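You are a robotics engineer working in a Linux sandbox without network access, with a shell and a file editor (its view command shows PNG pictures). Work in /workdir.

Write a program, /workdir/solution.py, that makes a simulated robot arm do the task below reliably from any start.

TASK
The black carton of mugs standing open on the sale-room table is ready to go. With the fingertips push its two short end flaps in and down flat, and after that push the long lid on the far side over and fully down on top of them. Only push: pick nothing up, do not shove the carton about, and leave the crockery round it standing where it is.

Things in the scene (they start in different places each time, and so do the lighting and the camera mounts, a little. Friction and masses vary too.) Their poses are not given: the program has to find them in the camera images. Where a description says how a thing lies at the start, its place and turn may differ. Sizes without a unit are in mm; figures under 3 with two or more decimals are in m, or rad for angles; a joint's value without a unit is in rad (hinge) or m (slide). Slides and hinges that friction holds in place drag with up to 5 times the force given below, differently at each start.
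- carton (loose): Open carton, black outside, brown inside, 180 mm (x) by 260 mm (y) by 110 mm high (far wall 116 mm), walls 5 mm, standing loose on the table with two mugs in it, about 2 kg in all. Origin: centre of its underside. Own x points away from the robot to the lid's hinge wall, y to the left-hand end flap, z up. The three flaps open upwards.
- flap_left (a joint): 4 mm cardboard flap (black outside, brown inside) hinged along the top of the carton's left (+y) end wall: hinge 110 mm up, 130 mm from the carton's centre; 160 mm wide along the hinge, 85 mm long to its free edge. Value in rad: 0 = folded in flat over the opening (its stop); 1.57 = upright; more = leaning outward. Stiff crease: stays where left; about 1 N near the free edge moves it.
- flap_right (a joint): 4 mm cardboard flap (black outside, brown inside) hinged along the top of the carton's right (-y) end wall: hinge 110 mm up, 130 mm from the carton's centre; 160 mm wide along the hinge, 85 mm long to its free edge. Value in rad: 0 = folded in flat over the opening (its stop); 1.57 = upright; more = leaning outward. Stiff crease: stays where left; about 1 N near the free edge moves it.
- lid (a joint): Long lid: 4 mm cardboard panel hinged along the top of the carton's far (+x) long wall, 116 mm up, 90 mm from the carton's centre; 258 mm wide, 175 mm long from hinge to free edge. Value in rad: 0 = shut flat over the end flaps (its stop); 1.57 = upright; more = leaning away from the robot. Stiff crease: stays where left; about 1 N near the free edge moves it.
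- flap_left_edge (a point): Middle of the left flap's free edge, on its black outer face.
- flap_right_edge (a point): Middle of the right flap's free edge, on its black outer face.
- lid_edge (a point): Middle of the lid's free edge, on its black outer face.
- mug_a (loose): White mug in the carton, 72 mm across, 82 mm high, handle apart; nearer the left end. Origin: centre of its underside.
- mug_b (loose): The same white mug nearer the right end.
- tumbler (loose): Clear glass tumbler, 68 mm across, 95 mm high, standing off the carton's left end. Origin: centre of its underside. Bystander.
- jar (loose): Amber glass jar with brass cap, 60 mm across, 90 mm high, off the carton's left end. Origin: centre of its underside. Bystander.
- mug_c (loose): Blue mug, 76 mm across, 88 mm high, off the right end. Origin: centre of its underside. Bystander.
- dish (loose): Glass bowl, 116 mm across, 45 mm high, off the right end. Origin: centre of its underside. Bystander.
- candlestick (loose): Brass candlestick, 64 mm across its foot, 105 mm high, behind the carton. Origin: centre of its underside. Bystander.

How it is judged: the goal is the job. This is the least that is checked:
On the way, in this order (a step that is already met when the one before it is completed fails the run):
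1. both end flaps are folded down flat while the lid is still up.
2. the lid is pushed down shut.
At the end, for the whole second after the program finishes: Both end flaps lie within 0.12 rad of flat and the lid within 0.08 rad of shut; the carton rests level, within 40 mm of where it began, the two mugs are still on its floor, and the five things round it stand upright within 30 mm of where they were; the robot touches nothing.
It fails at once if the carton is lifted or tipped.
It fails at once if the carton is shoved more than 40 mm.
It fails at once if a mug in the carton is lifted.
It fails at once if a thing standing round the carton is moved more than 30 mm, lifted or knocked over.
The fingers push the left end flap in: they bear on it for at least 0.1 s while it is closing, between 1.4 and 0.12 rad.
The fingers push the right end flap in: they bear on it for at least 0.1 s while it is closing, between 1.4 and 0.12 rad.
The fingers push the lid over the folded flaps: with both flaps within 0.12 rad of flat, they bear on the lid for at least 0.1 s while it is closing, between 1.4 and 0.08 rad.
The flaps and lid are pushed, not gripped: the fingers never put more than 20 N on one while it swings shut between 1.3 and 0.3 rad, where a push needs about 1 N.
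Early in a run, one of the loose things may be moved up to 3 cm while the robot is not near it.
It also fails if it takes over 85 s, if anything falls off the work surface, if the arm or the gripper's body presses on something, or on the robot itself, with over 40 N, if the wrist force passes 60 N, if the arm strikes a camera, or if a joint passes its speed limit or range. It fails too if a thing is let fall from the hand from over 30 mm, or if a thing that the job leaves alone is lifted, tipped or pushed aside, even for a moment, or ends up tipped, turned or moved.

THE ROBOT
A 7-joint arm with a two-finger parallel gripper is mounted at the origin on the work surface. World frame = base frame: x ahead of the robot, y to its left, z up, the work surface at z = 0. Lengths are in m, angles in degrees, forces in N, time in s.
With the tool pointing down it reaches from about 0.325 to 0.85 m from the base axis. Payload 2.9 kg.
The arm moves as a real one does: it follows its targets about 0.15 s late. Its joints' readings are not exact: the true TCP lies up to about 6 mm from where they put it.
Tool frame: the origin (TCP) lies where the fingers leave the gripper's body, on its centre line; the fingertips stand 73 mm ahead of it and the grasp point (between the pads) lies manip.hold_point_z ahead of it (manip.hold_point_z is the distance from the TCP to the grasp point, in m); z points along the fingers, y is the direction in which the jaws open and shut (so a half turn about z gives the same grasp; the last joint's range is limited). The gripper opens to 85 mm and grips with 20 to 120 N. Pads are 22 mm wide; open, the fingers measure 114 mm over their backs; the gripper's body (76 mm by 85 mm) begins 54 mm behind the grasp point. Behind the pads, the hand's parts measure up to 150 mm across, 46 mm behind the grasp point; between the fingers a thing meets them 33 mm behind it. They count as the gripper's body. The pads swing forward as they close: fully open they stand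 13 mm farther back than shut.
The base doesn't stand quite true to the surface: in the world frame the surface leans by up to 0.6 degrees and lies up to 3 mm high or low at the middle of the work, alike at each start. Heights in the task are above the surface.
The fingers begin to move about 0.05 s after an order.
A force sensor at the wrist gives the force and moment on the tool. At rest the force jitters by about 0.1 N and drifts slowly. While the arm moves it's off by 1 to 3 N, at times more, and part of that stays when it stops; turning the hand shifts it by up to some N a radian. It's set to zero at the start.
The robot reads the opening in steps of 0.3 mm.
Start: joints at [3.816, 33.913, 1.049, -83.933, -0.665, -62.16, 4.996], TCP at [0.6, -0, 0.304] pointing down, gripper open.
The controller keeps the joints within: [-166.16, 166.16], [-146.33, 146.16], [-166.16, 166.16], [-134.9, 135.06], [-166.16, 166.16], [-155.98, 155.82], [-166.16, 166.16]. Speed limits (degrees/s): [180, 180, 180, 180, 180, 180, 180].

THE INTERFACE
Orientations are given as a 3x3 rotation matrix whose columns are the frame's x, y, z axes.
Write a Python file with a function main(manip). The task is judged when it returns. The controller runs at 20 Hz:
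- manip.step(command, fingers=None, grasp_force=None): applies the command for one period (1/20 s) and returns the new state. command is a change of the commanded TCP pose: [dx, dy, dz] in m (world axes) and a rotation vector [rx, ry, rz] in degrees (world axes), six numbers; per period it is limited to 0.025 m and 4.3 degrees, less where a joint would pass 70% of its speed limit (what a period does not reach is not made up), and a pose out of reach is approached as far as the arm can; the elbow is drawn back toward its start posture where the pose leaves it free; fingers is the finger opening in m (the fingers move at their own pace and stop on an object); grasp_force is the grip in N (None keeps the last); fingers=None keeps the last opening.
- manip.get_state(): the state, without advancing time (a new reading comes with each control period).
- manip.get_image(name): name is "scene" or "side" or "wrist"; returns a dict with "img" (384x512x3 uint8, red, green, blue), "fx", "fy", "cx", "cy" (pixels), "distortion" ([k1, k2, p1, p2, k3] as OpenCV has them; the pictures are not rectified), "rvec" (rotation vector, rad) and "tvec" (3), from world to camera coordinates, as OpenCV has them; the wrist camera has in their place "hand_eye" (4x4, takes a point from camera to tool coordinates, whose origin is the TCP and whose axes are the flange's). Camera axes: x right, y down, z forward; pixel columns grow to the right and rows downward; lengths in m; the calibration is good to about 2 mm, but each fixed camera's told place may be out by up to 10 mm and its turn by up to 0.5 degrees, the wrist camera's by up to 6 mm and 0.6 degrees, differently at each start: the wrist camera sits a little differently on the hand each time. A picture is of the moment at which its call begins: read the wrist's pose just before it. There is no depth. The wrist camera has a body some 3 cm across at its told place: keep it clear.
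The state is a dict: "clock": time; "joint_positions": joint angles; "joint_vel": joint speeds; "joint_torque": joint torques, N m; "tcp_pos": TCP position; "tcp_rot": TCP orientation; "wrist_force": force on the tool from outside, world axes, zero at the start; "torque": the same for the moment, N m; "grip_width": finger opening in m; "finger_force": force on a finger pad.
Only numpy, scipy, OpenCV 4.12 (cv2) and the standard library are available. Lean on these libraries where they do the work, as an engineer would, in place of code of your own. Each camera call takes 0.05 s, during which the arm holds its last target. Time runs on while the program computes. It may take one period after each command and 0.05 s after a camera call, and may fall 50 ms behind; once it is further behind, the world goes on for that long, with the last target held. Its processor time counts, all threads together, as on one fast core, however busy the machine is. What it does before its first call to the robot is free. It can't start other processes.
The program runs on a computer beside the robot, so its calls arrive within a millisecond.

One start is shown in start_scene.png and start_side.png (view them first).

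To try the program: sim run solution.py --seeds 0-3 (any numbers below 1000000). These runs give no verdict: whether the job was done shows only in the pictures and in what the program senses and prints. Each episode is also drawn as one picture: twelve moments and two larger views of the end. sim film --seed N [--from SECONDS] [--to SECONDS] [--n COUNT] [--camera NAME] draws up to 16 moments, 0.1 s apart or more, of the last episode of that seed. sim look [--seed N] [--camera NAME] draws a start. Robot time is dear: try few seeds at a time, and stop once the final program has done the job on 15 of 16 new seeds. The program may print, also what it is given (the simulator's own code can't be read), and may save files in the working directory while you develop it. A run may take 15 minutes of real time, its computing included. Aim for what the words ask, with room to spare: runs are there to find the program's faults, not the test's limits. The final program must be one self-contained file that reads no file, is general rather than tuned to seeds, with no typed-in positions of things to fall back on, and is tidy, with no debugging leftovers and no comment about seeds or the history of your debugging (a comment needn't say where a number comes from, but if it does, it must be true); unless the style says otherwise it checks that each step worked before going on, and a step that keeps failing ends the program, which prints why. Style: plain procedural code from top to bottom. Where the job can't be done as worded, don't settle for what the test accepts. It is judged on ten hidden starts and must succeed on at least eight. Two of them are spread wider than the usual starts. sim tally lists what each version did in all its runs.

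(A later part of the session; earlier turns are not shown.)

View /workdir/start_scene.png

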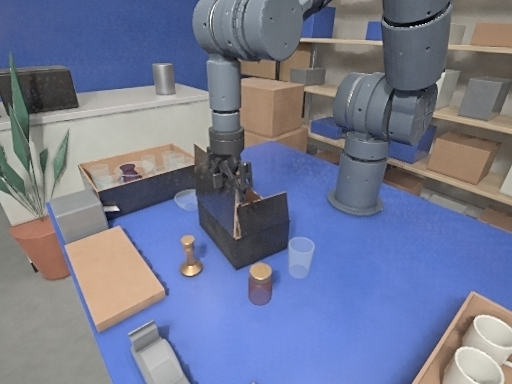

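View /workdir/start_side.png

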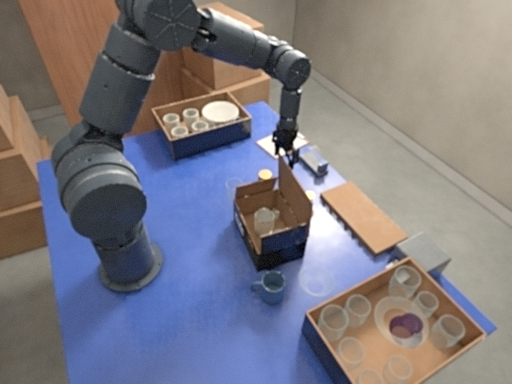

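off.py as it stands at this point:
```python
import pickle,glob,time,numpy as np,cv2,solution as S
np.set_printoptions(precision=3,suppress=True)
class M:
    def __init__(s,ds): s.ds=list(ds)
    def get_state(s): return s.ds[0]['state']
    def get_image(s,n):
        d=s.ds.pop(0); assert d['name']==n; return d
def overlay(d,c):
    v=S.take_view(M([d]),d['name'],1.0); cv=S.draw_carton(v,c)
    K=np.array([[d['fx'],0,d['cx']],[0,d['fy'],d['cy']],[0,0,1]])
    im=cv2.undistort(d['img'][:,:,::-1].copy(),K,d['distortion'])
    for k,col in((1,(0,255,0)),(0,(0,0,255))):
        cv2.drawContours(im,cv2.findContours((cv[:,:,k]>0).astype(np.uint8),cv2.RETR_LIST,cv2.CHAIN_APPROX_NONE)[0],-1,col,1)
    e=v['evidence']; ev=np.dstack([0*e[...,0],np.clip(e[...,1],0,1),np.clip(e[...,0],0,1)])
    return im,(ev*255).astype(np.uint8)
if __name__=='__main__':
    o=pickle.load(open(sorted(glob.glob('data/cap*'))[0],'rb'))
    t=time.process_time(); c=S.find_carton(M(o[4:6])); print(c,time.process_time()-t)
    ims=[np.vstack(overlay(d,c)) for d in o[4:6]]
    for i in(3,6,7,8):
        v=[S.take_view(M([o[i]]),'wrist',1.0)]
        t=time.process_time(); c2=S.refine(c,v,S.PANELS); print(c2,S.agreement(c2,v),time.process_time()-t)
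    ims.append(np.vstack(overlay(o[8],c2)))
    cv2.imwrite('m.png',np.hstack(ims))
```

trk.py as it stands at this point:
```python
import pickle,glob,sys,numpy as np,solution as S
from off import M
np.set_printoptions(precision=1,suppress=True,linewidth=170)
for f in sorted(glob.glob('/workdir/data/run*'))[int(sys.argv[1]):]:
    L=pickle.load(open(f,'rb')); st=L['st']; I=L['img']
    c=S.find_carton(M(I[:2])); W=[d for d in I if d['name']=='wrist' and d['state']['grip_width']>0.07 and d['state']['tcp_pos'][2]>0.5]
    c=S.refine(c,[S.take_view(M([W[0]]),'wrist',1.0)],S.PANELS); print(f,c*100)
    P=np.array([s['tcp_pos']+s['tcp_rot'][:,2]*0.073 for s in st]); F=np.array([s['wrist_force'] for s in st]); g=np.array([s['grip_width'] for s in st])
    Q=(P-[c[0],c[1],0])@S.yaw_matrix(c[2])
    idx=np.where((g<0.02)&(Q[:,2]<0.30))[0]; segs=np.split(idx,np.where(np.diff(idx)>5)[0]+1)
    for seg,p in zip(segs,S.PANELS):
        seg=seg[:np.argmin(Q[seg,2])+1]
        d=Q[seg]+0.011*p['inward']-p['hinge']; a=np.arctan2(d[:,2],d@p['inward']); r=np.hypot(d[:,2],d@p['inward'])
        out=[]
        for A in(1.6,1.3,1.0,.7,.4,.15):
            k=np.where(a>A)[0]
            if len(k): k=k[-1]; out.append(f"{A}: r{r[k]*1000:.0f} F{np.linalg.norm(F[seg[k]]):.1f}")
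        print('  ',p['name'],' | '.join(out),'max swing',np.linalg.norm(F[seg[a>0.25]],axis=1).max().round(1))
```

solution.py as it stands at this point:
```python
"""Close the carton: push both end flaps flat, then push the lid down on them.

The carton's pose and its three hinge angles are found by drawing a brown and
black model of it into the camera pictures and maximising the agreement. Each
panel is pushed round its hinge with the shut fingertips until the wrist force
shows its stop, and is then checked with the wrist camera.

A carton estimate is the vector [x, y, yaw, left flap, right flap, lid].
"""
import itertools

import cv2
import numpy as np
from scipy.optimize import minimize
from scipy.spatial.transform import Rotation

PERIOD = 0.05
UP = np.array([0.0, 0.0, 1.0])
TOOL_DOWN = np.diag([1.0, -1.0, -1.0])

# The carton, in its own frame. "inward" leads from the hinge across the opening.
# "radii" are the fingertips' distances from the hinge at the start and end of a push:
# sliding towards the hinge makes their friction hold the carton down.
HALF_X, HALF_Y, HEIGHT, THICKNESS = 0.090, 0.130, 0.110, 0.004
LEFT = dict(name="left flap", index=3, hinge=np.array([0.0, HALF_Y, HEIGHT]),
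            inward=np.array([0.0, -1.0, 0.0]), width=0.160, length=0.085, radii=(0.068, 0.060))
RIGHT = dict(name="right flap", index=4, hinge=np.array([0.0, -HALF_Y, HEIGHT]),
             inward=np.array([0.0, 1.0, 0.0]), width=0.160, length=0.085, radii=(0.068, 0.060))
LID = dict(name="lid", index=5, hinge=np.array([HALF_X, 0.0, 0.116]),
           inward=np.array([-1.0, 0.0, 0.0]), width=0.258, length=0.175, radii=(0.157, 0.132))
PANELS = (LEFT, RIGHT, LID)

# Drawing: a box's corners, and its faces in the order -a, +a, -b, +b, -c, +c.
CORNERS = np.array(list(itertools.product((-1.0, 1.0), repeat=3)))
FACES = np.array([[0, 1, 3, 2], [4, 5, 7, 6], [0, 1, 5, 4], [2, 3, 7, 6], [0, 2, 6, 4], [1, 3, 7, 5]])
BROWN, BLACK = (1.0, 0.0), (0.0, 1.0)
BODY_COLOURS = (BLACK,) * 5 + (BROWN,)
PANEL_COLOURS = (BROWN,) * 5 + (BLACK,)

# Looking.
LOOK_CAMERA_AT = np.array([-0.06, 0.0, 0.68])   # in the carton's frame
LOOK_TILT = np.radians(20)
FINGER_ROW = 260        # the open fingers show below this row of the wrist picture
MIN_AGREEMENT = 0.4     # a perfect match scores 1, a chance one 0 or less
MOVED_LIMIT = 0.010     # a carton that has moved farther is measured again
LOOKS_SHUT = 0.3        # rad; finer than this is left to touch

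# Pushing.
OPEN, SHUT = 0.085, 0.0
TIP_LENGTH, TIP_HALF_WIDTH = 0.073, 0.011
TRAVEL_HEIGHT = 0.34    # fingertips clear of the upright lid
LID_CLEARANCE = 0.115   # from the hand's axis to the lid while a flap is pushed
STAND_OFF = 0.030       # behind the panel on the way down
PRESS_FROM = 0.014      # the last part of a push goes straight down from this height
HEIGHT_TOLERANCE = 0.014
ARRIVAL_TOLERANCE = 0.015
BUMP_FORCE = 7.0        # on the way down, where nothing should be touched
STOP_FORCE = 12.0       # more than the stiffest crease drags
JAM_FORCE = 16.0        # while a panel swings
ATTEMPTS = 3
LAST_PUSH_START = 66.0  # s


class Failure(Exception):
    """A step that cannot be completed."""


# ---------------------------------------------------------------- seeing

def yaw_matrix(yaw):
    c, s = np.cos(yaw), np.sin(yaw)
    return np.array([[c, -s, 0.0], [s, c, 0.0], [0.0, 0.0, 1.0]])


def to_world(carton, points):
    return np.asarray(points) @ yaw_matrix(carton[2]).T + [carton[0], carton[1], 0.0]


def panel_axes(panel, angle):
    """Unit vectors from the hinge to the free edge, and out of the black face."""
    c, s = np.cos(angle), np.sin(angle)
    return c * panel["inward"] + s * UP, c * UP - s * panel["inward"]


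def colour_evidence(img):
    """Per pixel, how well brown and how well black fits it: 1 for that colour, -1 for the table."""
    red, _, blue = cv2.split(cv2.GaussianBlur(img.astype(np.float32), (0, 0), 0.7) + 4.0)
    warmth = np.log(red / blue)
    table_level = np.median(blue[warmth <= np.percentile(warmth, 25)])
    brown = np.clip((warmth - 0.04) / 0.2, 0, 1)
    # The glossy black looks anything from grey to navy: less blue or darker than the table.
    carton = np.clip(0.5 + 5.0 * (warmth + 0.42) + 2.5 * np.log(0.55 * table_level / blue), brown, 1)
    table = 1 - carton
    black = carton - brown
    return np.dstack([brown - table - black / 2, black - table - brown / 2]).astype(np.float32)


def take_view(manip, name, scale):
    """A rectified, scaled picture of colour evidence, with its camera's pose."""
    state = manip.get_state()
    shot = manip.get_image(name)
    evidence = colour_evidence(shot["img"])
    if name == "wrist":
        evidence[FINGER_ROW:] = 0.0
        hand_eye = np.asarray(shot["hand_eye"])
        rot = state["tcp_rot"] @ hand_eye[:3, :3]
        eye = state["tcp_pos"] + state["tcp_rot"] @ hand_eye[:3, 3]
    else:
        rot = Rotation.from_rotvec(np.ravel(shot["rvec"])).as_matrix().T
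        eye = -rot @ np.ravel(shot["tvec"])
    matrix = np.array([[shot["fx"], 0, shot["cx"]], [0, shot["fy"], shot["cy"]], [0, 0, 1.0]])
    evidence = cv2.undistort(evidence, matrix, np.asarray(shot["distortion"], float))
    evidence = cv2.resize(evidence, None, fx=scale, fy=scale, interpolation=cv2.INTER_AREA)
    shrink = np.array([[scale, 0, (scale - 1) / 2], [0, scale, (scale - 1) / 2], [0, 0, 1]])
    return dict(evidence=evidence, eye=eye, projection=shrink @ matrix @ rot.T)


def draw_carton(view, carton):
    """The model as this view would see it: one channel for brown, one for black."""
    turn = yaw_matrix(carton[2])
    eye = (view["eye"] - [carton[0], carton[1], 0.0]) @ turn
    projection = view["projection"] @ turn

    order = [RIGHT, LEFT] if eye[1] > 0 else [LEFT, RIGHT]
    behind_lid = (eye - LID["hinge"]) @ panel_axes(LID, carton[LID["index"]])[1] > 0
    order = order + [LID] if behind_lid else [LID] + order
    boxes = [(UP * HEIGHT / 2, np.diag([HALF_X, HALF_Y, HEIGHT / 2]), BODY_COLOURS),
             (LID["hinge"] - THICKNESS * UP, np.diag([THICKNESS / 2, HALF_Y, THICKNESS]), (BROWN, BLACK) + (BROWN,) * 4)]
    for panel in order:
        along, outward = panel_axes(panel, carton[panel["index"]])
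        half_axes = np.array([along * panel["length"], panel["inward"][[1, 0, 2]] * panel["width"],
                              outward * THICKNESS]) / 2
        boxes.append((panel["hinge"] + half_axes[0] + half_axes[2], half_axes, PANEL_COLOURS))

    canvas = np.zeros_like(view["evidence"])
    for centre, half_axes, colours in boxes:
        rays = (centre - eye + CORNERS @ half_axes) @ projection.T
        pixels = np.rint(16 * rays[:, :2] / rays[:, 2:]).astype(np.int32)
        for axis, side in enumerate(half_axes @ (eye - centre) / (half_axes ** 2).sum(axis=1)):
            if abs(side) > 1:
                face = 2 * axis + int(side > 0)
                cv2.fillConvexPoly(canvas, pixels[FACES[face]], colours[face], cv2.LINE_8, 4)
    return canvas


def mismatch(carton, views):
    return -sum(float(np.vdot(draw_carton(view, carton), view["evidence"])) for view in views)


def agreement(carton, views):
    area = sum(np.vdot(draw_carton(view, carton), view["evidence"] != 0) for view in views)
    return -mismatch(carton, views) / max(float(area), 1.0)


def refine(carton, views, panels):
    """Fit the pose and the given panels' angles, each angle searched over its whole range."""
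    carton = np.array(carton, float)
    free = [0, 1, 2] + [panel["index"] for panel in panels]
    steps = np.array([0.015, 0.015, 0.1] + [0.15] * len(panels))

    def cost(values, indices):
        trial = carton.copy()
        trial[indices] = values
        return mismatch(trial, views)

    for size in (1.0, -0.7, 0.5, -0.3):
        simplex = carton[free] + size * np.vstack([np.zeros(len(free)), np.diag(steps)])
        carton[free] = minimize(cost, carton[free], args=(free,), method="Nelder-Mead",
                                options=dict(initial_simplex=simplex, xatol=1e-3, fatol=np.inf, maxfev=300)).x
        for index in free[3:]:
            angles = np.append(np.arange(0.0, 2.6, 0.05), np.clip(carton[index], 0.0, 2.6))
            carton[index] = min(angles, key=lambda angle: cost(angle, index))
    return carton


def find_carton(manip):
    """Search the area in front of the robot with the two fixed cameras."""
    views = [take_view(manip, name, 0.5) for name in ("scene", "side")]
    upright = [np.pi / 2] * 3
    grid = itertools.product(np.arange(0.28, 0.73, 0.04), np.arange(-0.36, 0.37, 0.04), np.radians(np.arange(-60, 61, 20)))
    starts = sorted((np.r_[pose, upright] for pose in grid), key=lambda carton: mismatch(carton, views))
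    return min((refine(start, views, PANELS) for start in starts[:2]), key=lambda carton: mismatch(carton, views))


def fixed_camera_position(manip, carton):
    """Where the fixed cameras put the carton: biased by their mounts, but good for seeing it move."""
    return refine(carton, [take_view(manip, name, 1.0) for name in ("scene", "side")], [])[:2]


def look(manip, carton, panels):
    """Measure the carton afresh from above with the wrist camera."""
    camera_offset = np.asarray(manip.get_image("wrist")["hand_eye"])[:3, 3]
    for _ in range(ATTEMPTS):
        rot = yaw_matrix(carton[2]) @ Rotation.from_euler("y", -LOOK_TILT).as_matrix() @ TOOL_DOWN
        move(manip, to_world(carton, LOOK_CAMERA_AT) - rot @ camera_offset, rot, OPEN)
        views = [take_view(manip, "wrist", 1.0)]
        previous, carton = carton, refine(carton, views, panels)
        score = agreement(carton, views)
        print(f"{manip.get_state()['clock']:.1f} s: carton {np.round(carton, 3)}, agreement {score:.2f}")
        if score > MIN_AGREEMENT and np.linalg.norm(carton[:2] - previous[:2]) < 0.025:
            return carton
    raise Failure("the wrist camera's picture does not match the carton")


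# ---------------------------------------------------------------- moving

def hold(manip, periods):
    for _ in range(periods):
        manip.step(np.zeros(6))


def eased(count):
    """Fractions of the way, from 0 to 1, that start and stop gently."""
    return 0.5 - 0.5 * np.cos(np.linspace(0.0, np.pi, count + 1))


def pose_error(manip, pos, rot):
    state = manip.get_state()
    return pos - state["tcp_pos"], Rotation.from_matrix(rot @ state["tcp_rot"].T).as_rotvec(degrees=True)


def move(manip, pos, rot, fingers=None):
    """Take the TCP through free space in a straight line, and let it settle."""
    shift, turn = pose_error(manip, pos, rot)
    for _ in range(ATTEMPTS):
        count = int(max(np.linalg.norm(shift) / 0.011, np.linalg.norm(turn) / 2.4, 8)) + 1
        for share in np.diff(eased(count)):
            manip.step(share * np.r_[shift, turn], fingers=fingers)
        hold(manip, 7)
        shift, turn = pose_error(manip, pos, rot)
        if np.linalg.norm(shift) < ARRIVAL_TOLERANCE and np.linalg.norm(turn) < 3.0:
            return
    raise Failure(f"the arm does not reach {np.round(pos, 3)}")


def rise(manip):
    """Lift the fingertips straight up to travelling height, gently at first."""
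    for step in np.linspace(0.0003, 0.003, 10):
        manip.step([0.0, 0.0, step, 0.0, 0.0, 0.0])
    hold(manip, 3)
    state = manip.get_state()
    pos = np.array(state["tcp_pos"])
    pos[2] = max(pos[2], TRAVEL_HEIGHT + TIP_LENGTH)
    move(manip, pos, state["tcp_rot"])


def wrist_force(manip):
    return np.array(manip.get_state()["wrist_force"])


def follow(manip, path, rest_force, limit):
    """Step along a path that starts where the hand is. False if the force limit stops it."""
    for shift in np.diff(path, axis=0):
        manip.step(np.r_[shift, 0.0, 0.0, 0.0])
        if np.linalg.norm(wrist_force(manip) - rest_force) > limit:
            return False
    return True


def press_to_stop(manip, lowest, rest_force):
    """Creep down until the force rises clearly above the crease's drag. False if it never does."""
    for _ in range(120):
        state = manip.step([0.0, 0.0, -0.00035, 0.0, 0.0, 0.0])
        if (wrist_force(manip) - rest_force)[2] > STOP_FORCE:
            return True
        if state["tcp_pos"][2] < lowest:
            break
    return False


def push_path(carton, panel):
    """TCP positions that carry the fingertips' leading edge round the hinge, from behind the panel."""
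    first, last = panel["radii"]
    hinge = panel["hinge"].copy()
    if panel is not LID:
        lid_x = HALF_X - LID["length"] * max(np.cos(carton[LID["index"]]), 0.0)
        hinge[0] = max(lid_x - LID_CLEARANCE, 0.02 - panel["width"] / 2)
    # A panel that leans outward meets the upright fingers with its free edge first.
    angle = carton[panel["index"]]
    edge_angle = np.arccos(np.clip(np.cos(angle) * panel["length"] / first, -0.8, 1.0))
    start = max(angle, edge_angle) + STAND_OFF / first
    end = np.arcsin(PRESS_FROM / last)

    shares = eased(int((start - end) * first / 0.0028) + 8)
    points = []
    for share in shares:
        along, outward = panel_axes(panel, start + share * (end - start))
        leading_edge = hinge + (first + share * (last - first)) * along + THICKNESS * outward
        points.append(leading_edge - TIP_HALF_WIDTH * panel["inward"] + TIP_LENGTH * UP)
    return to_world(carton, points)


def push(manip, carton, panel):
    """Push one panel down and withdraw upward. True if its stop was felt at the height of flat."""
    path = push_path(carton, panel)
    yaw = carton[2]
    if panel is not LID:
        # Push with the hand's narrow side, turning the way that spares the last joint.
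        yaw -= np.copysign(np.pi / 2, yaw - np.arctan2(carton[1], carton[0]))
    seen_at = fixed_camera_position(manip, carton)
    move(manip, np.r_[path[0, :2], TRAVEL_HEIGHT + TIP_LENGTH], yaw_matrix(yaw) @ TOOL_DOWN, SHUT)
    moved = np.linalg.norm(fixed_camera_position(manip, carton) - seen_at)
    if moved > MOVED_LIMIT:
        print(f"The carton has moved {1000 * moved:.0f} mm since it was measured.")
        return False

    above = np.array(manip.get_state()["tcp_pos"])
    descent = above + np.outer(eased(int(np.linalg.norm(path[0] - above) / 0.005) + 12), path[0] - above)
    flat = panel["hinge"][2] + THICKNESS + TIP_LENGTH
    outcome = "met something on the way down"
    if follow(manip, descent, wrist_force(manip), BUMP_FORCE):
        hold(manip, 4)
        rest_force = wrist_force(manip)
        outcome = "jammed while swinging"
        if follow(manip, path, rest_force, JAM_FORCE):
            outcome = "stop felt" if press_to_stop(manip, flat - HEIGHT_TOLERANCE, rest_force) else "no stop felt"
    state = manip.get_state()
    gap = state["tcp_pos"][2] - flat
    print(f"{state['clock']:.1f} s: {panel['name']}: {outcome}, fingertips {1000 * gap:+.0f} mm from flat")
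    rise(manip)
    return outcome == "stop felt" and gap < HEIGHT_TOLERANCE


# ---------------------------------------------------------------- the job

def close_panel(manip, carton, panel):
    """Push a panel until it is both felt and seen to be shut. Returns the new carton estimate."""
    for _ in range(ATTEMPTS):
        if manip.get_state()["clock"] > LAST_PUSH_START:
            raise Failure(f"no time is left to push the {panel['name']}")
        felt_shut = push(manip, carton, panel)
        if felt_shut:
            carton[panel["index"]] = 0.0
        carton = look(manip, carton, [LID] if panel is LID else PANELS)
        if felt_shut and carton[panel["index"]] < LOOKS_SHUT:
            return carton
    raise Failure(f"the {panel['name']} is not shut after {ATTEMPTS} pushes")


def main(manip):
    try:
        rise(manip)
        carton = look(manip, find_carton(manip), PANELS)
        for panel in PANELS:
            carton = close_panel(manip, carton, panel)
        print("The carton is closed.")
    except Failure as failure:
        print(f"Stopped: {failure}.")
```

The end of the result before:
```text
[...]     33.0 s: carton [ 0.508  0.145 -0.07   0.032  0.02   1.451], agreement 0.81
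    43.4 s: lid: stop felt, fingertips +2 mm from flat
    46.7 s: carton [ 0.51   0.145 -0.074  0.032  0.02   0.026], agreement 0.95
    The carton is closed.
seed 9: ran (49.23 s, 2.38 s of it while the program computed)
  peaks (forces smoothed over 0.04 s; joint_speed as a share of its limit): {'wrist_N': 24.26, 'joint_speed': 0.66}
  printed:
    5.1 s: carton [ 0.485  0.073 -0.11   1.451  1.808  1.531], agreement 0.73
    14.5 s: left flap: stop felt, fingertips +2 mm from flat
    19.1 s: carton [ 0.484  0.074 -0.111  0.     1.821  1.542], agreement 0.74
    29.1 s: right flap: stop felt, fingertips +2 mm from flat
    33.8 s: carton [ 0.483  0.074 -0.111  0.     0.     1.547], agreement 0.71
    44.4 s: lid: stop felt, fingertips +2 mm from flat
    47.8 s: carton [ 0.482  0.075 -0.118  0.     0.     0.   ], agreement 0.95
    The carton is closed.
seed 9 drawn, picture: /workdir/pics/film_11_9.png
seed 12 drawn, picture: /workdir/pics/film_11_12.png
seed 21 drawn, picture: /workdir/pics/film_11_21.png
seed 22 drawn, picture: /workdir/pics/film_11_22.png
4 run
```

```bash
cd /workdir; python3 - <<'E'
s=open('solution.py').read()
def rep(a,b):
    global s
    assert s.count(a)==1,a
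    s=s.replace(a,b)
rep('''def find_carton(''','''def best_fit(starts, views, panels):
    return min((refine(start, views, panels) for start in starts), key=lambda carton: mismatch(carton, views))


def nearby_starts(carton, views):
    """The estimate itself, and the two shifts of it that match best in case the carton was moved."""
    offsets = itertools.product(np.arange(-0.06, 0.061, 0.015), repeat=2)
    shifted = sorted((carton + np.r_[offset, np.zeros(4)] for offset in offsets),
                     key=lambda trial: mismatch(trial, views))
    return [carton] + shifted[:2]


def find_carton(''')
rep('''    return min((refine(start, views, PANELS) for start in starts[:2]), key=lambda carton: mismatch(carton, views))''','''    return best_fit(starts[:3], views, PANELS)''')
rep("carton, refine(carton, views, panels)","carton, best_fit(nearby_starts(carton, views), views, panels)")
open('solution.py','w').write(s)
E
cat > stress.py <<'E'
import os; os.environ['OPENBLAS_NUM_THREADS']='1'
from off import *
from multiprocessing import Pool
def job(f):
    rng=np.random.default_rng(0)
    I=pickle.load(open(f,'rb'))['img']; c=S.find_carton(M(I[:2]))
    W=[d for d in I if d['name']=='wrist' and d['state']['grip_width']>0.07 and d['state']['tcp_pos'][2]>0.5]
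    v=[S.take_view(M([W[0]]),'wrist',1.0)]; fit=lambda c:S.best_fit(S.nearby_starts(c,v),v,S.PANELS)
    t=time.process_time(); c0=fit(c); t=time.process_time()-t; e=[]
    for k in range(16):
        a=rng.uniform(0,7); e.append(fit(c0+np.r_[.045*np.cos(a),.045*np.sin(a),rng.normal(0,.1),rng.normal(0,.25,3)])-c0)
    e=np.abs(e); return c0,e.max(0),(e[:,:2].max(1)>.008).sum(),round(t,2)
cv2.setNumThreads(0)
for r in Pool(4).map(job,sorted(glob.glob('/workdir/data/run*'))): print(*r)
E
python3 stress.py
```

```text
[ 0.454 -0.162 -0.709  1.28   1.248  1.443] [0.003 0.004 0.005 0.053 0.065 0.003] 0 0.75
[ 0.523 -0.033  0.519  1.542  1.457  1.516] [0.031 0.021 0.575 0.377 0.18  0.877] 2 0.73
[ 0.522 -0.067  0.1    1.264  1.565  1.695] [0.004 0.024 0.159 0.286 0.294 0.139] 5 0.72
[ 0.453 -0.163 -0.705  1.299  1.234  1.443] [0.035 0.029 0.012 0.014 0.023 0.26 ] 1 0.74
[ 0.481 -0.034 -0.044  1.545  1.313  1.591] [0.001 0.    0.002 0.006 0.004 0.003] 0 0.7
[0.452 0.064 0.002 1.424 1.816 1.558] [0.001 0.003 0.009 0.04  0.048 0.01 ] 0 0.69
[ 0.522 -0.067  0.1    1.264  1.565  1.695] [0.004 0.024 0.159 0.286 0.294 0.139] 5 0.68
[ 0.511  0.147 -0.071  1.683  1.312  1.437] [0.001 0.001 0.002 0.013 0.012 0.007] 0 0.66
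[ 0.486  0.129 -0.427  1.682  1.495  1.594] [0.    0.001 0.004 0.017 0.02  0.005] 0 0.7
[ 0.486  0.076 -0.115  1.414  1.848  1.526] [0.002 0.012 0.015 0.119 0.175 0.006] 1 0.68
```

```bash
cd /workdir; cat > stress.py <<'E'
import os; os.environ['OPENBLAS_NUM_THREADS']='1'
from off import *
from multiprocessing import Pool
def job(f):
    rng=np.random.default_rng(0)
    I=pickle.load(open(f,'rb'))['img']; c=S.find_carton(M(I[:2]))
    k=[i for i,d in enumerate(I) if d['name']=='wrist' and d['state']['grip_width']>0.07 and d['state']['tcp_pos'][2]>0.5][0]
    tv=lambda d,s:S.take_view(M([d]),d['name'],s)
    v=[tv(I[k],1.)]; fx=[d for d in I[k:] if d['name']!='wrist'][:2]
    if fx[0]['state']['clock']>7: fx=I[:2]
    out=[]
    for views in ([tv(d,1.) for d in fx]+[tv(I[k],.5)],[tv(d,1.) for d in fx]):
        fit=lambda c:S.refine(S.refine(c,views,S.PANELS),v,S.PANELS)
        t=time.process_time(); c0=fit(c); t=time.process_time()-t; e=[]
        for _ in range(14):
            a=rng.uniform(0,7); e.append(fit(c0+np.r_[.045*np.cos(a),.045*np.sin(a),rng.normal(0,.1),rng.normal(0,.25,3)])-c0)
        e=np.abs(e); out.append((c0,e.max(0),(e[:,:2].max(1)>.008).sum(),round(t,2)))
    return out
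cv2.setNumThreads(0)
R=Pool(4).map(job,sorted(glob.glob('/workdir/data/run*')))
for j in(0,1):
    for r in R: print(*r[j])
    print()
E
python3 stress.py
```

```text
[ 0.45  -0.166 -0.706  1.332  1.186  1.444] [0.001 0.001 0.004 0.011 0.007 0.002] 0 0.83
[ 0.524 -0.033  0.523  1.555  1.444  1.515] [0.002 0.003 0.007 0.04  0.041 0.003] 0 0.83
[ 0.522 -0.067  0.099  1.26   1.568  1.695] [0.001 0.002 0.008 0.022 0.026 0.006] 0 0.86
[ 0.452 -0.164 -0.706  1.309  1.219  1.444] [0.003 0.003 0.004 0.04  0.049 0.002] 0 0.84
[ 0.482 -0.034 -0.041  1.547  1.305  1.591] [0.001 0.001 0.004 0.014 0.014 0.002] 0 0.87
[0.452 0.064 0.004 1.422 1.817 1.56 ] [0.001 0.003 0.007 0.04  0.042 0.008] 0 0.85
[ 0.522 -0.067  0.099  1.26   1.568  1.695] [0.001 0.002 0.008 0.022 0.026 0.006] 0 0.87
[ 0.511  0.147 -0.072  1.68   1.315  1.438] [0.001 0.001 0.002 0.009 0.008 0.004] 0 0.91
[ 0.485  0.128 -0.424  1.697  1.48   1.591] [0.    0.    0.002 0.008 0.007 0.002] 0 0.9
[ 0.486  0.076 -0.114  1.421  1.847  1.526] [0.001 0.004 0.011 0.05  0.061 0.005] 0 0.88

[ 0.454 -0.162 -0.709  1.28   1.248  1.441] [0.003 0.003 0.007 0.043 0.057 0.005] 0 0.67
[ 0.524 -0.033  0.52   1.557  1.447  1.512] [0.002 0.003 0.009 0.047 0.043 0.005] 0 0.66
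[ 0.522 -0.067  0.1    1.257  1.571  1.696] [0.001 0.002 0.003 0.017 0.019 0.005] 0 0.65
[ 0.452 -0.164 -0.704  1.301  1.23   1.445] [0.001 0.001 0.004 0.009 0.01  0.005] 0 0.66
[ 0.482 -0.034 -0.048  1.556  1.307  1.586] [0.    0.001 0.004 0.028 0.01  0.005] 0 0.76
[ 0.451  0.064 -0.002  1.42   1.823  1.561] [0.001 0.002 0.006 0.02  0.023 0.004] 0 0.74
[ 0.522 -0.067  0.1    1.257  1.571  1.696] [0.001 0.002 0.003 0.017 0.019 0.005] 0 0.74
[ 0.511  0.147 -0.071  1.673  1.314  1.438] [0.    0.001 0.004 0.01  0.01  0.004] 0 0.79
[ 0.486  0.128 -0.424  1.694  1.485  1.59 ] [0.001 0.001 0.005 0.016 0.017 0.004] 0 0.66
[ 0.485  0.074 -0.111  1.438  1.827  1.531] [0.001 0.004 0.01  0.051 0.057 0.006] 0 0.64
```

```bash
cd /workdir; python3 - <<'E'
s=open('solution.py').read()
def rep(a,b):
    global s
    assert s.count(a)==1,a
    s=s.replace(a,b)
a=s.index('def nearby_starts('); b=s.index('def find_carton(')
s=s[:a]+'''def fixed_views(manip, scale):
    return [take_view(manip, name, scale) for name in ("scene", "side")]


'''+s[b:]
rep('''views = [take_view(manip, name, 0.5) for name in ("scene", "side")]''','views = fixed_views(manip, 0.5)')
a=s.index('def fixed_camera_position('); b=s.index('# ---------------------------------------------------------------- moving')
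s=s[:a]+'''def look(manip, carton, panels):
    """Measure the carton from above with the wrist camera. Also returns the fixed views of that moment."""
    camera_offset = np.asarray(manip.get_image("wrist")["hand_eye"])[:3, 3]
    for _ in range(ATTEMPTS):
        rot = yaw_matrix(carton[2]) @ Rotation.from_euler("y", -LOOK_TILT).as_matrix() @ TOOL_DOWN
        move(manip, to_world(carton, LOOK_CAMERA_AT) - rot @ camera_offset, rot, OPEN)
        fixed, wrist = fixed_views(manip, 1.0), [take_view(manip, "wrist", 1.0)]
        # The fixed cameras give a second starting guess, in case the carton has been moved.
        previous, carton = carton, best_fit([carton, refine(carton, fixed, panels)], wrist, panels)
        score = agreement(carton, wrist)
        print(f"{manip.get_state()['clock']:.1f} s: carton {np.round(carton, 3)}, agreement {score:.2f}")
        well_aimed = np.linalg.norm(carton[:2] - previous[:2]) < 0.025
        if score > MIN_AGREEMENT and well_aimed:
            return carton, fixed
    raise Failure("the wrist camera's picture does not match the carton")


def distance_moved(manip, carton, earlier_views):
    """How far the fixed cameras say the carton has moved; their mounts' errors cancel."""
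    before, now = (refine(carton, views, []) for views in (earlier_views, fixed_views(manip, 1.0)))
    return np.linalg.norm(now[:2] - before[:2])


'''+s[b:]
rep('''    seen_at = fixed_camera_position(manip, carton)\n''','')
rep("np.linalg.norm(fixed_camera_position(manip, carton) - seen_at)","distance_moved(manip, carton, earlier_views)")
rep("def push(manip, carton, panel):","def push(manip, carton, earlier_views, panel):")
rep('''def close_panel(manip, carton, panel):
    """Push a panel until it is both felt and seen to be shut. Returns the new carton estimate."""''','''def close_panel(manip, carton, views, panel):
    """Push a panel until it is both felt and seen to be shut. Returns the result of the last look."""''')
rep("push(manip, carton, panel)\n        if","push(manip, carton, views, panel)\n        if")
rep("carton = look(manip, carton, [LID]","carton, views = look(manip, carton, [LID]")
rep('''LOOKS_SHUT:
            return carton''','''LOOKS_SHUT:
            return carton, views''')
rep("carton = look(manip, find","carton, views = look(manip, find")
rep("carton = close_panel(manip, carton, panel)","carton, views = close_panel(manip, carton, views, panel)")
rep("LAST_PUSH_START = 66.0","LAST_PUSH_START = 67.0")
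rep('''    grid = itertools.product(np.arange(0.28, 0.73, 0.04), np.arange(-0.36, 0.37, 0.04), np.radians(np.arange(-60, 61, 20)))''','''    grid = itertools.product(np.arange(0.28, 0.73, 0.04), np.arange(-0.36, 0.37, 0.04),
                             np.radians(np.arange(-60, 61, 20)))''')
rep('''             (LID["hinge"] - THICKNESS * UP, np.diag([THICKNESS / 2, HALF_Y, THICKNESS]), (BROWN, BLACK) + (BROWN,) * 4)]''','''             (LID["hinge"] - THICKNESS * UP, np.diag([THICKNESS / 2, HALF_Y, THICKNESS]), FAR_RIM_COLOURS)]''')
rep('''PANEL_COLOURS = (''','''FAR_RIM_COLOURS = (BROWN, BLACK) + (BROWN,) * 4
PANEL_COLOURS = (''')
open('solution.py','w').write(s)
E
cat > inj.txt <<'E'

_pp=push_path; _seen=set()
def push_path(c,p):
    path=_pp(c,p)
    if p is not RIGHT and p['name'] not in _seen:
        _seen.add(p['name']); global press_to_stop
        _ps=press_to_stop
        def once(*a):
            global press_to_stop
            press_to_stop=_ps; return False
        press_to_stop=once
        return path[:int(len(path)*0.68)]
    return path
E
cat solution.py inj.txt tail.txt > dev_fault.py; sim run dev_fault.py --seeds 1
```

```text
seed 1: ran (70.0 s, 7.4 s of it while the program computed)
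  peaks (forces smoothed over 0.04 s; joint_speed as a share of its limit): {'wrist_N': 23.62, 'joint_speed': 0.67}
  printed:
    6.2 s: carton [ 0.452 -0.019 -0.108  1.386  1.6    1.526], agreement 0.73
    12.7 s: left flap: no stop felt, fingertips +48 mm from flat
    18.0 s: carton [ 0.452 -0.019 -0.11   0.826  1.592  1.521], agreement 0.66
    26.6 s: left flap: stop felt, fingertips +2 mm from flat
    32.0 s: carton [ 0.451 -0.019 -0.099  0.075  1.594  1.532], agreement 0.70
    41.5 s: right flap: stop felt, fingertips +2 mm from flat
    47.1 s: carton [ 0.45  -0.019 -0.107  0.053  0.04   1.537], agreement 0.70
    53.8 s: lid: no stop felt, fingertips +76 mm from flat
    57.4 s: carton [ 0.45  -0.018 -0.107  0.053  0.04   0.477], agreement 0.93
    64.7 s: lid: stop felt, fingertips +2 mm from flat
    68.6 s: carton [ 0.449 -0.018 -0.113  0.053  0.04   0.   ], agreement 0.94
    The carton is closed.
seed 1 drawn, picture: /workdir/pics/film_12_1.png
1 run
```

```bash
cd /workdir; sim run solution.py --seeds 100-107
```

```text
seed 100: ran (51.45 s, 5.7 s of it while the program computed)
  peaks (forces smoothed over 0.04 s; joint_speed as a share of its limit): {'wrist_N': 22.65, 'joint_speed': 0.69}
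  printed:
    6.5 s: carton [0.427 0.121 0.027 1.293 1.588 1.376], agreement 0.57
    15.8 s: left flap: stop felt, fingertips +1 mm from flat
    21.3 s: carton [0.426 0.12  0.034 0.172 1.564 1.383], agreement 0.70
    30.9 s: right flap: stop felt, fingertips +1 mm from flat
    36.5 s: carton [0.424 0.12  0.039 0.146 0.    1.389], agreement 0.75
    46.3 s: lid: stop felt, fingertips +1 mm from flat
    50.1 s: carton [0.421 0.121 0.035 0.146 0.    0.   ], agreement 0.94
    The carton is closed.
seed 101: ran (49.88 s, 5.73 s of it while the program computed)
  peaks (forces smoothed over 0.04 s; joint_speed as a share of its limit): {'wrist_N': 20.42, 'joint_speed': 0.49}
  printed:
    5.8 s: carton [0.545 0.041 0.183 1.288 1.209 1.52 ], agreement 0.71
    15.0 s: left flap: stop felt, fingertips +2 mm from flat
    20.6 s: carton [0.544 0.032 0.197 0.    1.113 1.53 ], agreement 0.67
    28.9 s: right flap: stop felt, fingertips +3 mm from flat
    34.5 s: carton [0.543 0.031 0.195 0.    0.    1.54 ], agreement 0.80
    44.7 s: lid: stop felt, fingertips +3 mm from flat
    48.6 s: carton [0.542 0.032 0.195 0.    0.    0.   ], agreement 0.94
    The carton is closed.
seed 102: ran (51.82 s, 5.67 s of it while the program computed)
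  peaks (forces smoothed over 0.04 s; joint_speed as a share of its limit): {'wrist_N': 25.57, 'joint_speed': 0.66}
  printed:
    6.3 s: carton [ 0.431 -0.064 -0.199  1.879  1.31   1.415], agreement 0.76
    16.6 s: left flap: stop felt, fingertips +2 mm from flat
    22.1 s: carton [ 0.432 -0.065 -0.199  0.12   1.308  1.411], agreement 0.78
    31.2 s: right flap: stop felt, fingertips +2 mm from flat
    36.8 s: carton [ 0.431 -0.065 -0.201  0.121  0.     1.417], agreement 0.81
    46.7 s: lid: stop felt, fingertips +2 mm from flat
    50.5 s: carton [ 0.43  -0.065 -0.203  0.121  0.     0.   ], agreement 0.92
    The carton is closed.
seed 103: ran (51.28 s, 5.68 s of it while the program computed)
  peaks (forces smoothed over 0.04 s; joint_speed as a share of its limit): {'wrist_N': 22.6, 'joint_speed': 0.5}
  printed:
    6.0 s: carton [ 0.524 -0.026  0.142  1.633  1.315  1.683], agreement 0.79
    15.6 s: left flap: stop felt, fingertips +2 mm from flat
    21.1 s: carton [ 0.523 -0.026  0.143  0.233  1.316  1.684], agreement 0.82
    29.7 s: right flap: stop felt, fingertips +4 mm from flat
    35.3 s: carton [ 0.52  -0.023  0.128  0.008  0.     1.704], agreement 0.82
    46.1 s: lid: stop felt, fingertips +3 mm from flat
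    50.0 s: carton [ 0.518 -0.022  0.128  0.008  0.     0.   ], agreement 0.93
    The carton is closed.
seed 104: ran (50.62 s, 5.62 s of it while the program computed)
  peaks (forces smoothed over 0.04 s; joint_speed as a share of its limit): {'wrist_N': 23.13, 'joint_speed': 0.68}
  printed:
    6.2 s: carton [ 0.437 -0.061 -0.333  1.321  1.301  1.415], agreement 0.58
    15.6 s: left flap: stop felt, fingertips +2 mm from flat
    21.2 s: carton [ 0.436 -0.057 -0.32   0.067  1.335  1.432], agreement 0.67
    30.3 s: right flap: stop felt, fingertips +2 mm from flat
    35.8 s: carton [ 0.436 -0.055 -0.329  0.     0.058  1.333], agreement 0.75
    45.5 s: lid: stop felt, fingertips +2 mm from flat
    49.3 s: carton [ 0.435 -0.054 -0.332  0.     0.058  0.   ], agreement 0.94
    The carton is closed.
seed 105: ran (51.82 s, 5.87 s of it while the program computed)
  peaks (forces smoothed over 0.04 s; joint_speed as a share of its limit): {'wrist_N': 21.74, 'joint_speed': 0.56}
  printed:
    6.2 s: carton [ 0.533  0.02  -0.037  1.587  1.487  1.618], agreement 0.83
    15.5 s: left flap: stop felt, fingertips +3 mm from flat
    21.1 s: carton [ 0.531  0.02  -0.036  0.113  1.478  1.627], agreement 0.86
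    30.6 s: right flap: stop felt, fingertips +3 mm from flat
    36.1 s: carton [ 0.531  0.02  -0.04   0.051  0.     1.63 ], agreement 0.88
    46.6 s: lid: stop felt, fingertips +3 mm from flat
    50.5 s: carton [ 0.532  0.02  -0.041  0.051  0.     0.   ], agreement 0.94
    The carton is closed.
seed 106: ran (51.79 s, 5.79 s of it while the program computed)
  peaks (forces smoothed over 0.04 s; joint_speed as a share of its limit): {'wrist_N': 23.83, 'joint_speed': 0.66}
  printed:
    6.3 s: carton [ 0.465  0.009 -0.173  1.58   1.432  1.499], agreement 0.57
    15.9 s: left flap: stop felt, fingertips +2 mm from flat
    21.4 s: carton [ 0.464  0.012 -0.17   0.01   1.46   1.508], agreement 0.64
    30.8 s: right flap: stop felt, fingertips +2 mm from flat
    36.3 s: carton [ 0.463  0.013 -0.177  0.     0.     1.511], agreement 0.65
    46.6 s: lid: stop felt, fingertips +2 mm from flat
    50.5 s: carton [ 0.461  0.014 -0.181  0.     0.     0.   ], agreement 0.95
    The carton is closed.
seed 107: ran (50.9 s, 5.85 s of it while the program computed)
  peaks (forces smoothed over 0.04 s; joint_speed as a share of its limit): {'wrist_N': 24.32, 'joint_speed': 0.53}
  printed:
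    6.5 s: carton [ 0.453 -0.038  0.206  1.309  1.505  1.524], agreement 0.79
    15.4 s: left flap: stop felt, fingertips +2 mm from flat
    21.0 s: carton [ 0.451 -0.038  0.216  0.116  1.5    1.536], agreement 0.81
    30.0 s: right flap: stop felt, fingertips +3 mm from flat
    35.5 s: carton [ 0.449 -0.038  0.205  0.     0.     1.547], agreement 0.83
    45.8 s: lid: stop felt, fingertips +2 mm from flat
    49.6 s: carton [ 0.449 -0.038  0.202  0.     0.     0.   ], agreement 0.94
    The carton is closed.
seed 100 drawn, picture: /workdir/pics/film_20_100.png
seed 101 drawn, picture: /workdir/pics/film_20_101.png
seed 102 drawn, picture: /workdir/pics/film_20_102.png
seed 103 drawn, picture: /workdir/pics/film_20_103.png
seed 104 drawn, picture: /workdir/pics/film_20_104.png
seed 105 drawn, picture: /workdir/pics/film_20_105.png
seed 106 drawn, picture: /workdir/pics/film_20_106.png
seed 107 drawn, picture: /workdir/pics/film_20_107.png
8 run
```

```bash
cd /workdir; sim film --seed 104 --from 20.5 --to 35.5 --n 16 --camera side; sim film --seed 104 --from 20.9 --to 35.4 --n 12 --camera wrist;  sim film --seed 106 --from 6 --to 36 --n 3 --camera wrist
```

```text
picture: /workdir/pics/part_0_104.png
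picture: /workdir/pics/part_1_104.png
picture: /workdir/pics/part_2_106.png
```

View /workdir/pics/part_0_104.png

View /workdir/pics/part_1_104.png

View /workdir/pics/part_2_106.png

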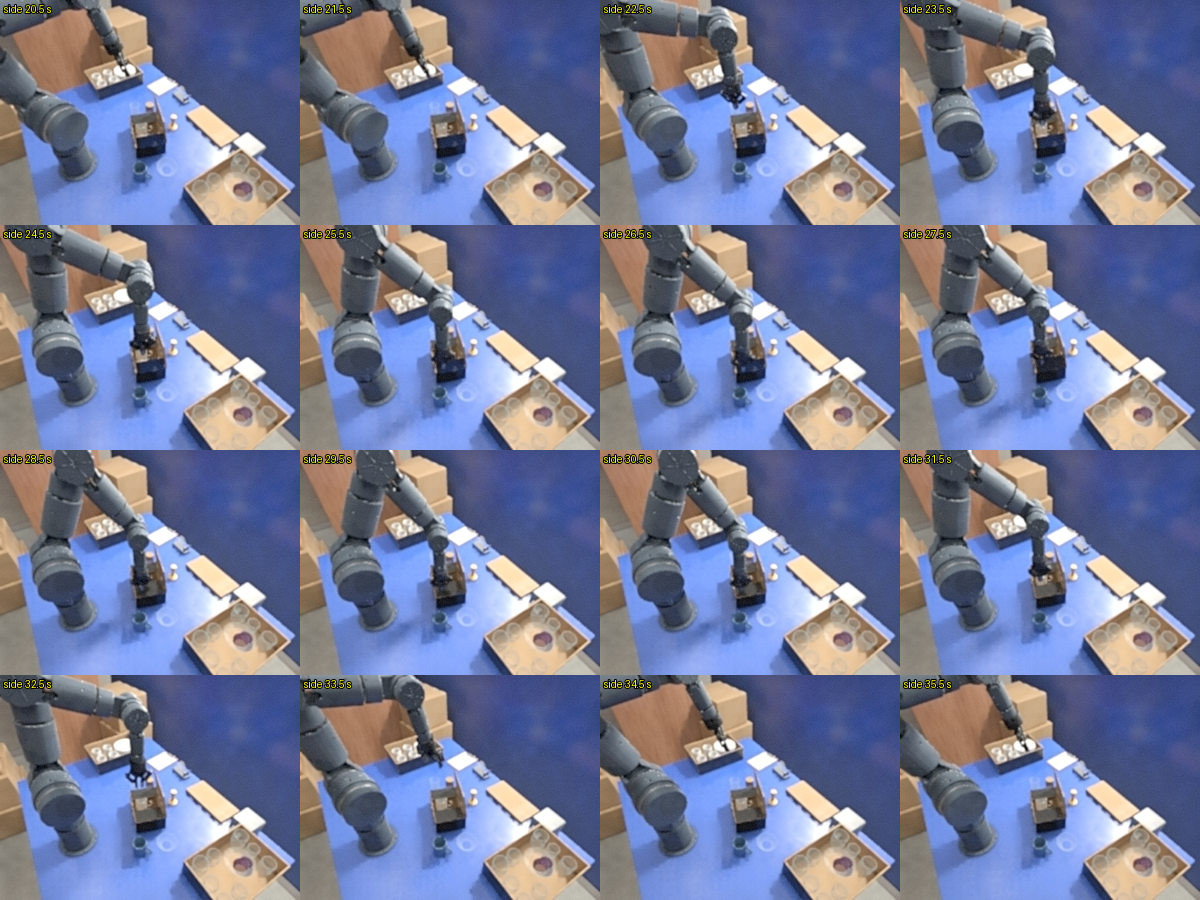

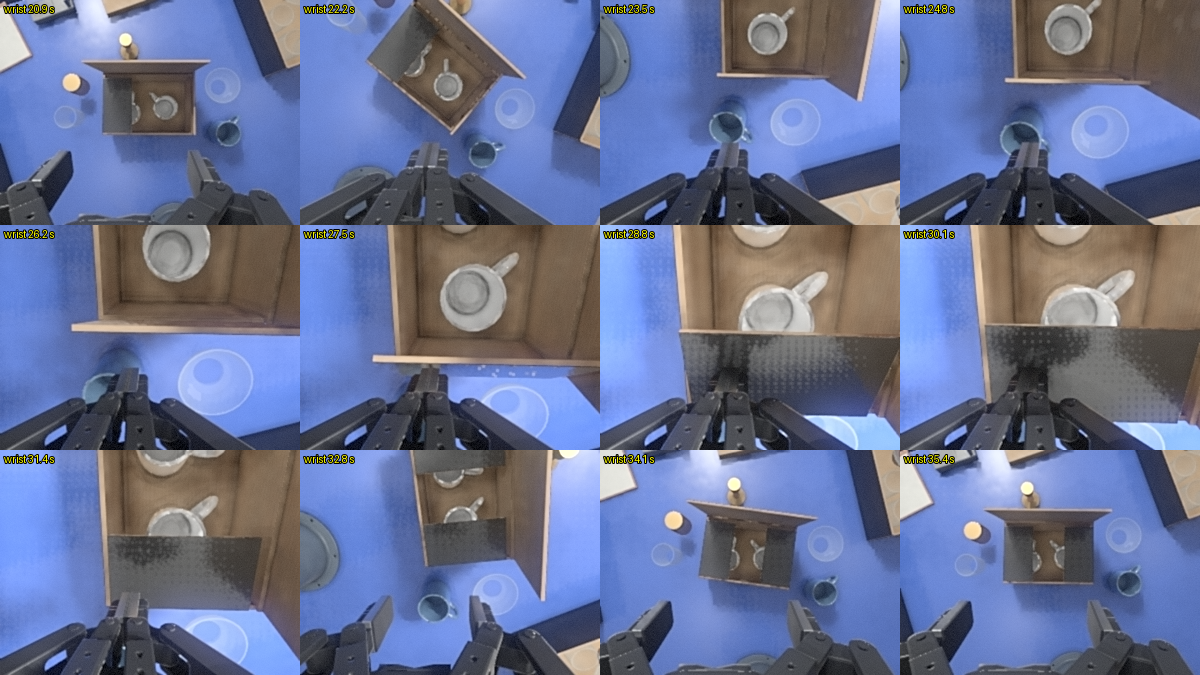

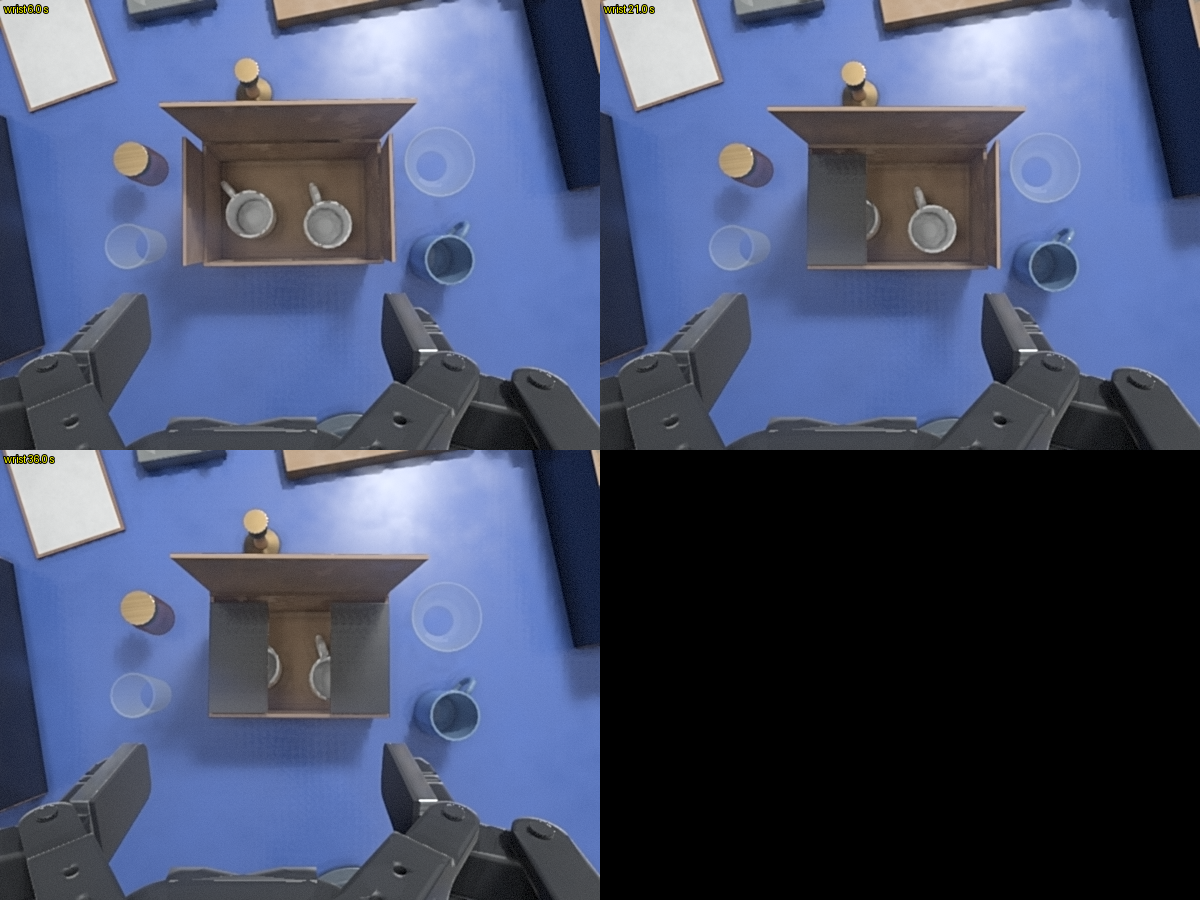

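```bash
cd /workdir; cat solution.py tail.txt > dev.py; sim run dev.py --seeds 104 | tail -12; cat > col.py <<'E'
from off import *
for f in sorted(glob.glob('data/run*')):
    L=pickle.load(open(f,'rb'))['img']; c=S.find_carton(M(L[:2])); W=[];last=-9
    for d in L:
        if d['name']=='wrist' and d['state']['grip_width']>0.07 and d['state']['tcp_pos'][2]>0.5:
            if d['state']['clock']-last>6: W.append(d)
            else: W[-1]=d
            last=d['state']['clock']
    if len(W) not in(3,4): continue
    c=S.refine(c,[S.take_view(M([W[0]]),'wrist',1.0)],S.PANELS); c[3:5]=0
    d=W[2]; v=S.take_view(M([d]),'wrist',1.0); c=S.refine(c,[v],[]); cv=S.draw_carton(v,c)
    K=np.array([[d['fx'],0,d['cx']],[0,d['fy'],d['cy']],[0,0,1]])
    im=cv2.GaussianBlur(cv2.undistort(d['img'],K,d['distortion']).astype(np.float32),(0,0),.7)+4
    m=[cv2.erode(cv[...,k],np.ones((7,7)))>0 for k in(0,1)]; m[0][115:]=0
    w=np.log(im[...,0]/im[...,2]); g=np.log(im[...,0]/im[...,1])
    P=lambda a:np.percentile(a,[5,50,95]).round(2)
    print('R/B lid',P(w[m[0]]),'flap',P(w[m[1]]),' R/G lid',P(g[m[0]]),'flap',P(g[m[1]]))
E
python3 col.py
```

```text
  peaks (forces smoothed over 0.04 s; joint_speed as a share of its limit): {'wrist_N': 24.25, 'joint_speed': 0.67}
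  printed:
    6.2 s: carton [ 0.437 -0.061 -0.332  1.322  1.298  1.416], agreement 0.58
    15.7 s: left flap: stop felt, fingertips +2 mm from flat
    21.2 s: carton [ 0.436 -0.057 -0.333  0.05   1.343  1.429], agreement 0.67
    30.4 s: right flap: stop felt, fingertips +2 mm from flat
    35.9 s: carton [ 0.436 -0.055 -0.329  0.047  0.     1.323], agreement 0.76
    45.5 s: lid: stop felt, fingertips +2 mm from flat
    49.3 s: carton [ 0.434 -0.055 -0.333  0.047  0.     0.   ], agreement 0.94
    The carton is closed.
seed 104 drawn, picture: /workdir/pics/film_21_104.png
1 run
R/B lid [0.14 0.2  0.28] flap [-0.05 -0.01  0.03]  R/G lid [0.13 0.15 0.17] flap [-0.01 -0.    0.03]
R/B lid [0.27 0.31 0.41] flap [-0.01  0.    0.02]  R/G lid [0.15 0.17 0.19] flap [-0.01 -0.01  0.01]
R/B lid [0.22 0.27 0.36] flap [0.01 0.01 0.09]  R/G lid [0.13 0.14 0.18] flap [-0.    0.    0.05]
R/B lid [0.23 0.28 0.33] flap [-0.01 -0.    0.05]  R/G lid [0.12 0.13 0.15] flap [-0.01 -0.    0.02]
R/B lid [0.23 0.28 0.37] flap [0.   0.   0.05]  R/G lid [0.11 0.13 0.16] flap [-0.02 -0.01  0.01]
R/B lid [0.27 0.31 0.41] flap [-0.01  0.    0.02]  R/G lid [0.15 0.17 0.19] flap [-0.01 -0.01  0.  ]
R/B lid [0.23 0.3  0.37] flap [0.   0.01 0.09]  R/G lid [0.15 0.19 0.21] flap [-0.01  0.    0.04]
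R/B lid [0.32 0.38 0.44] flap [0.02 0.03 0.07]  R/G lid [0.18 0.21 0.23] flap [0.   0.   0.03]
R/B lid [0.1  0.18 0.28] flap [-0.09 -0.02  0.06]  R/G lid [0.11 0.13 0.16] flap [-0.02  0.    0.04]
R/B lid [-0.11  0.08  0.19] flap [-0.12 -0.03  0.03]  R/G lid [0.04 0.09 0.13] flap [-0.02 -0.    0.05]
```

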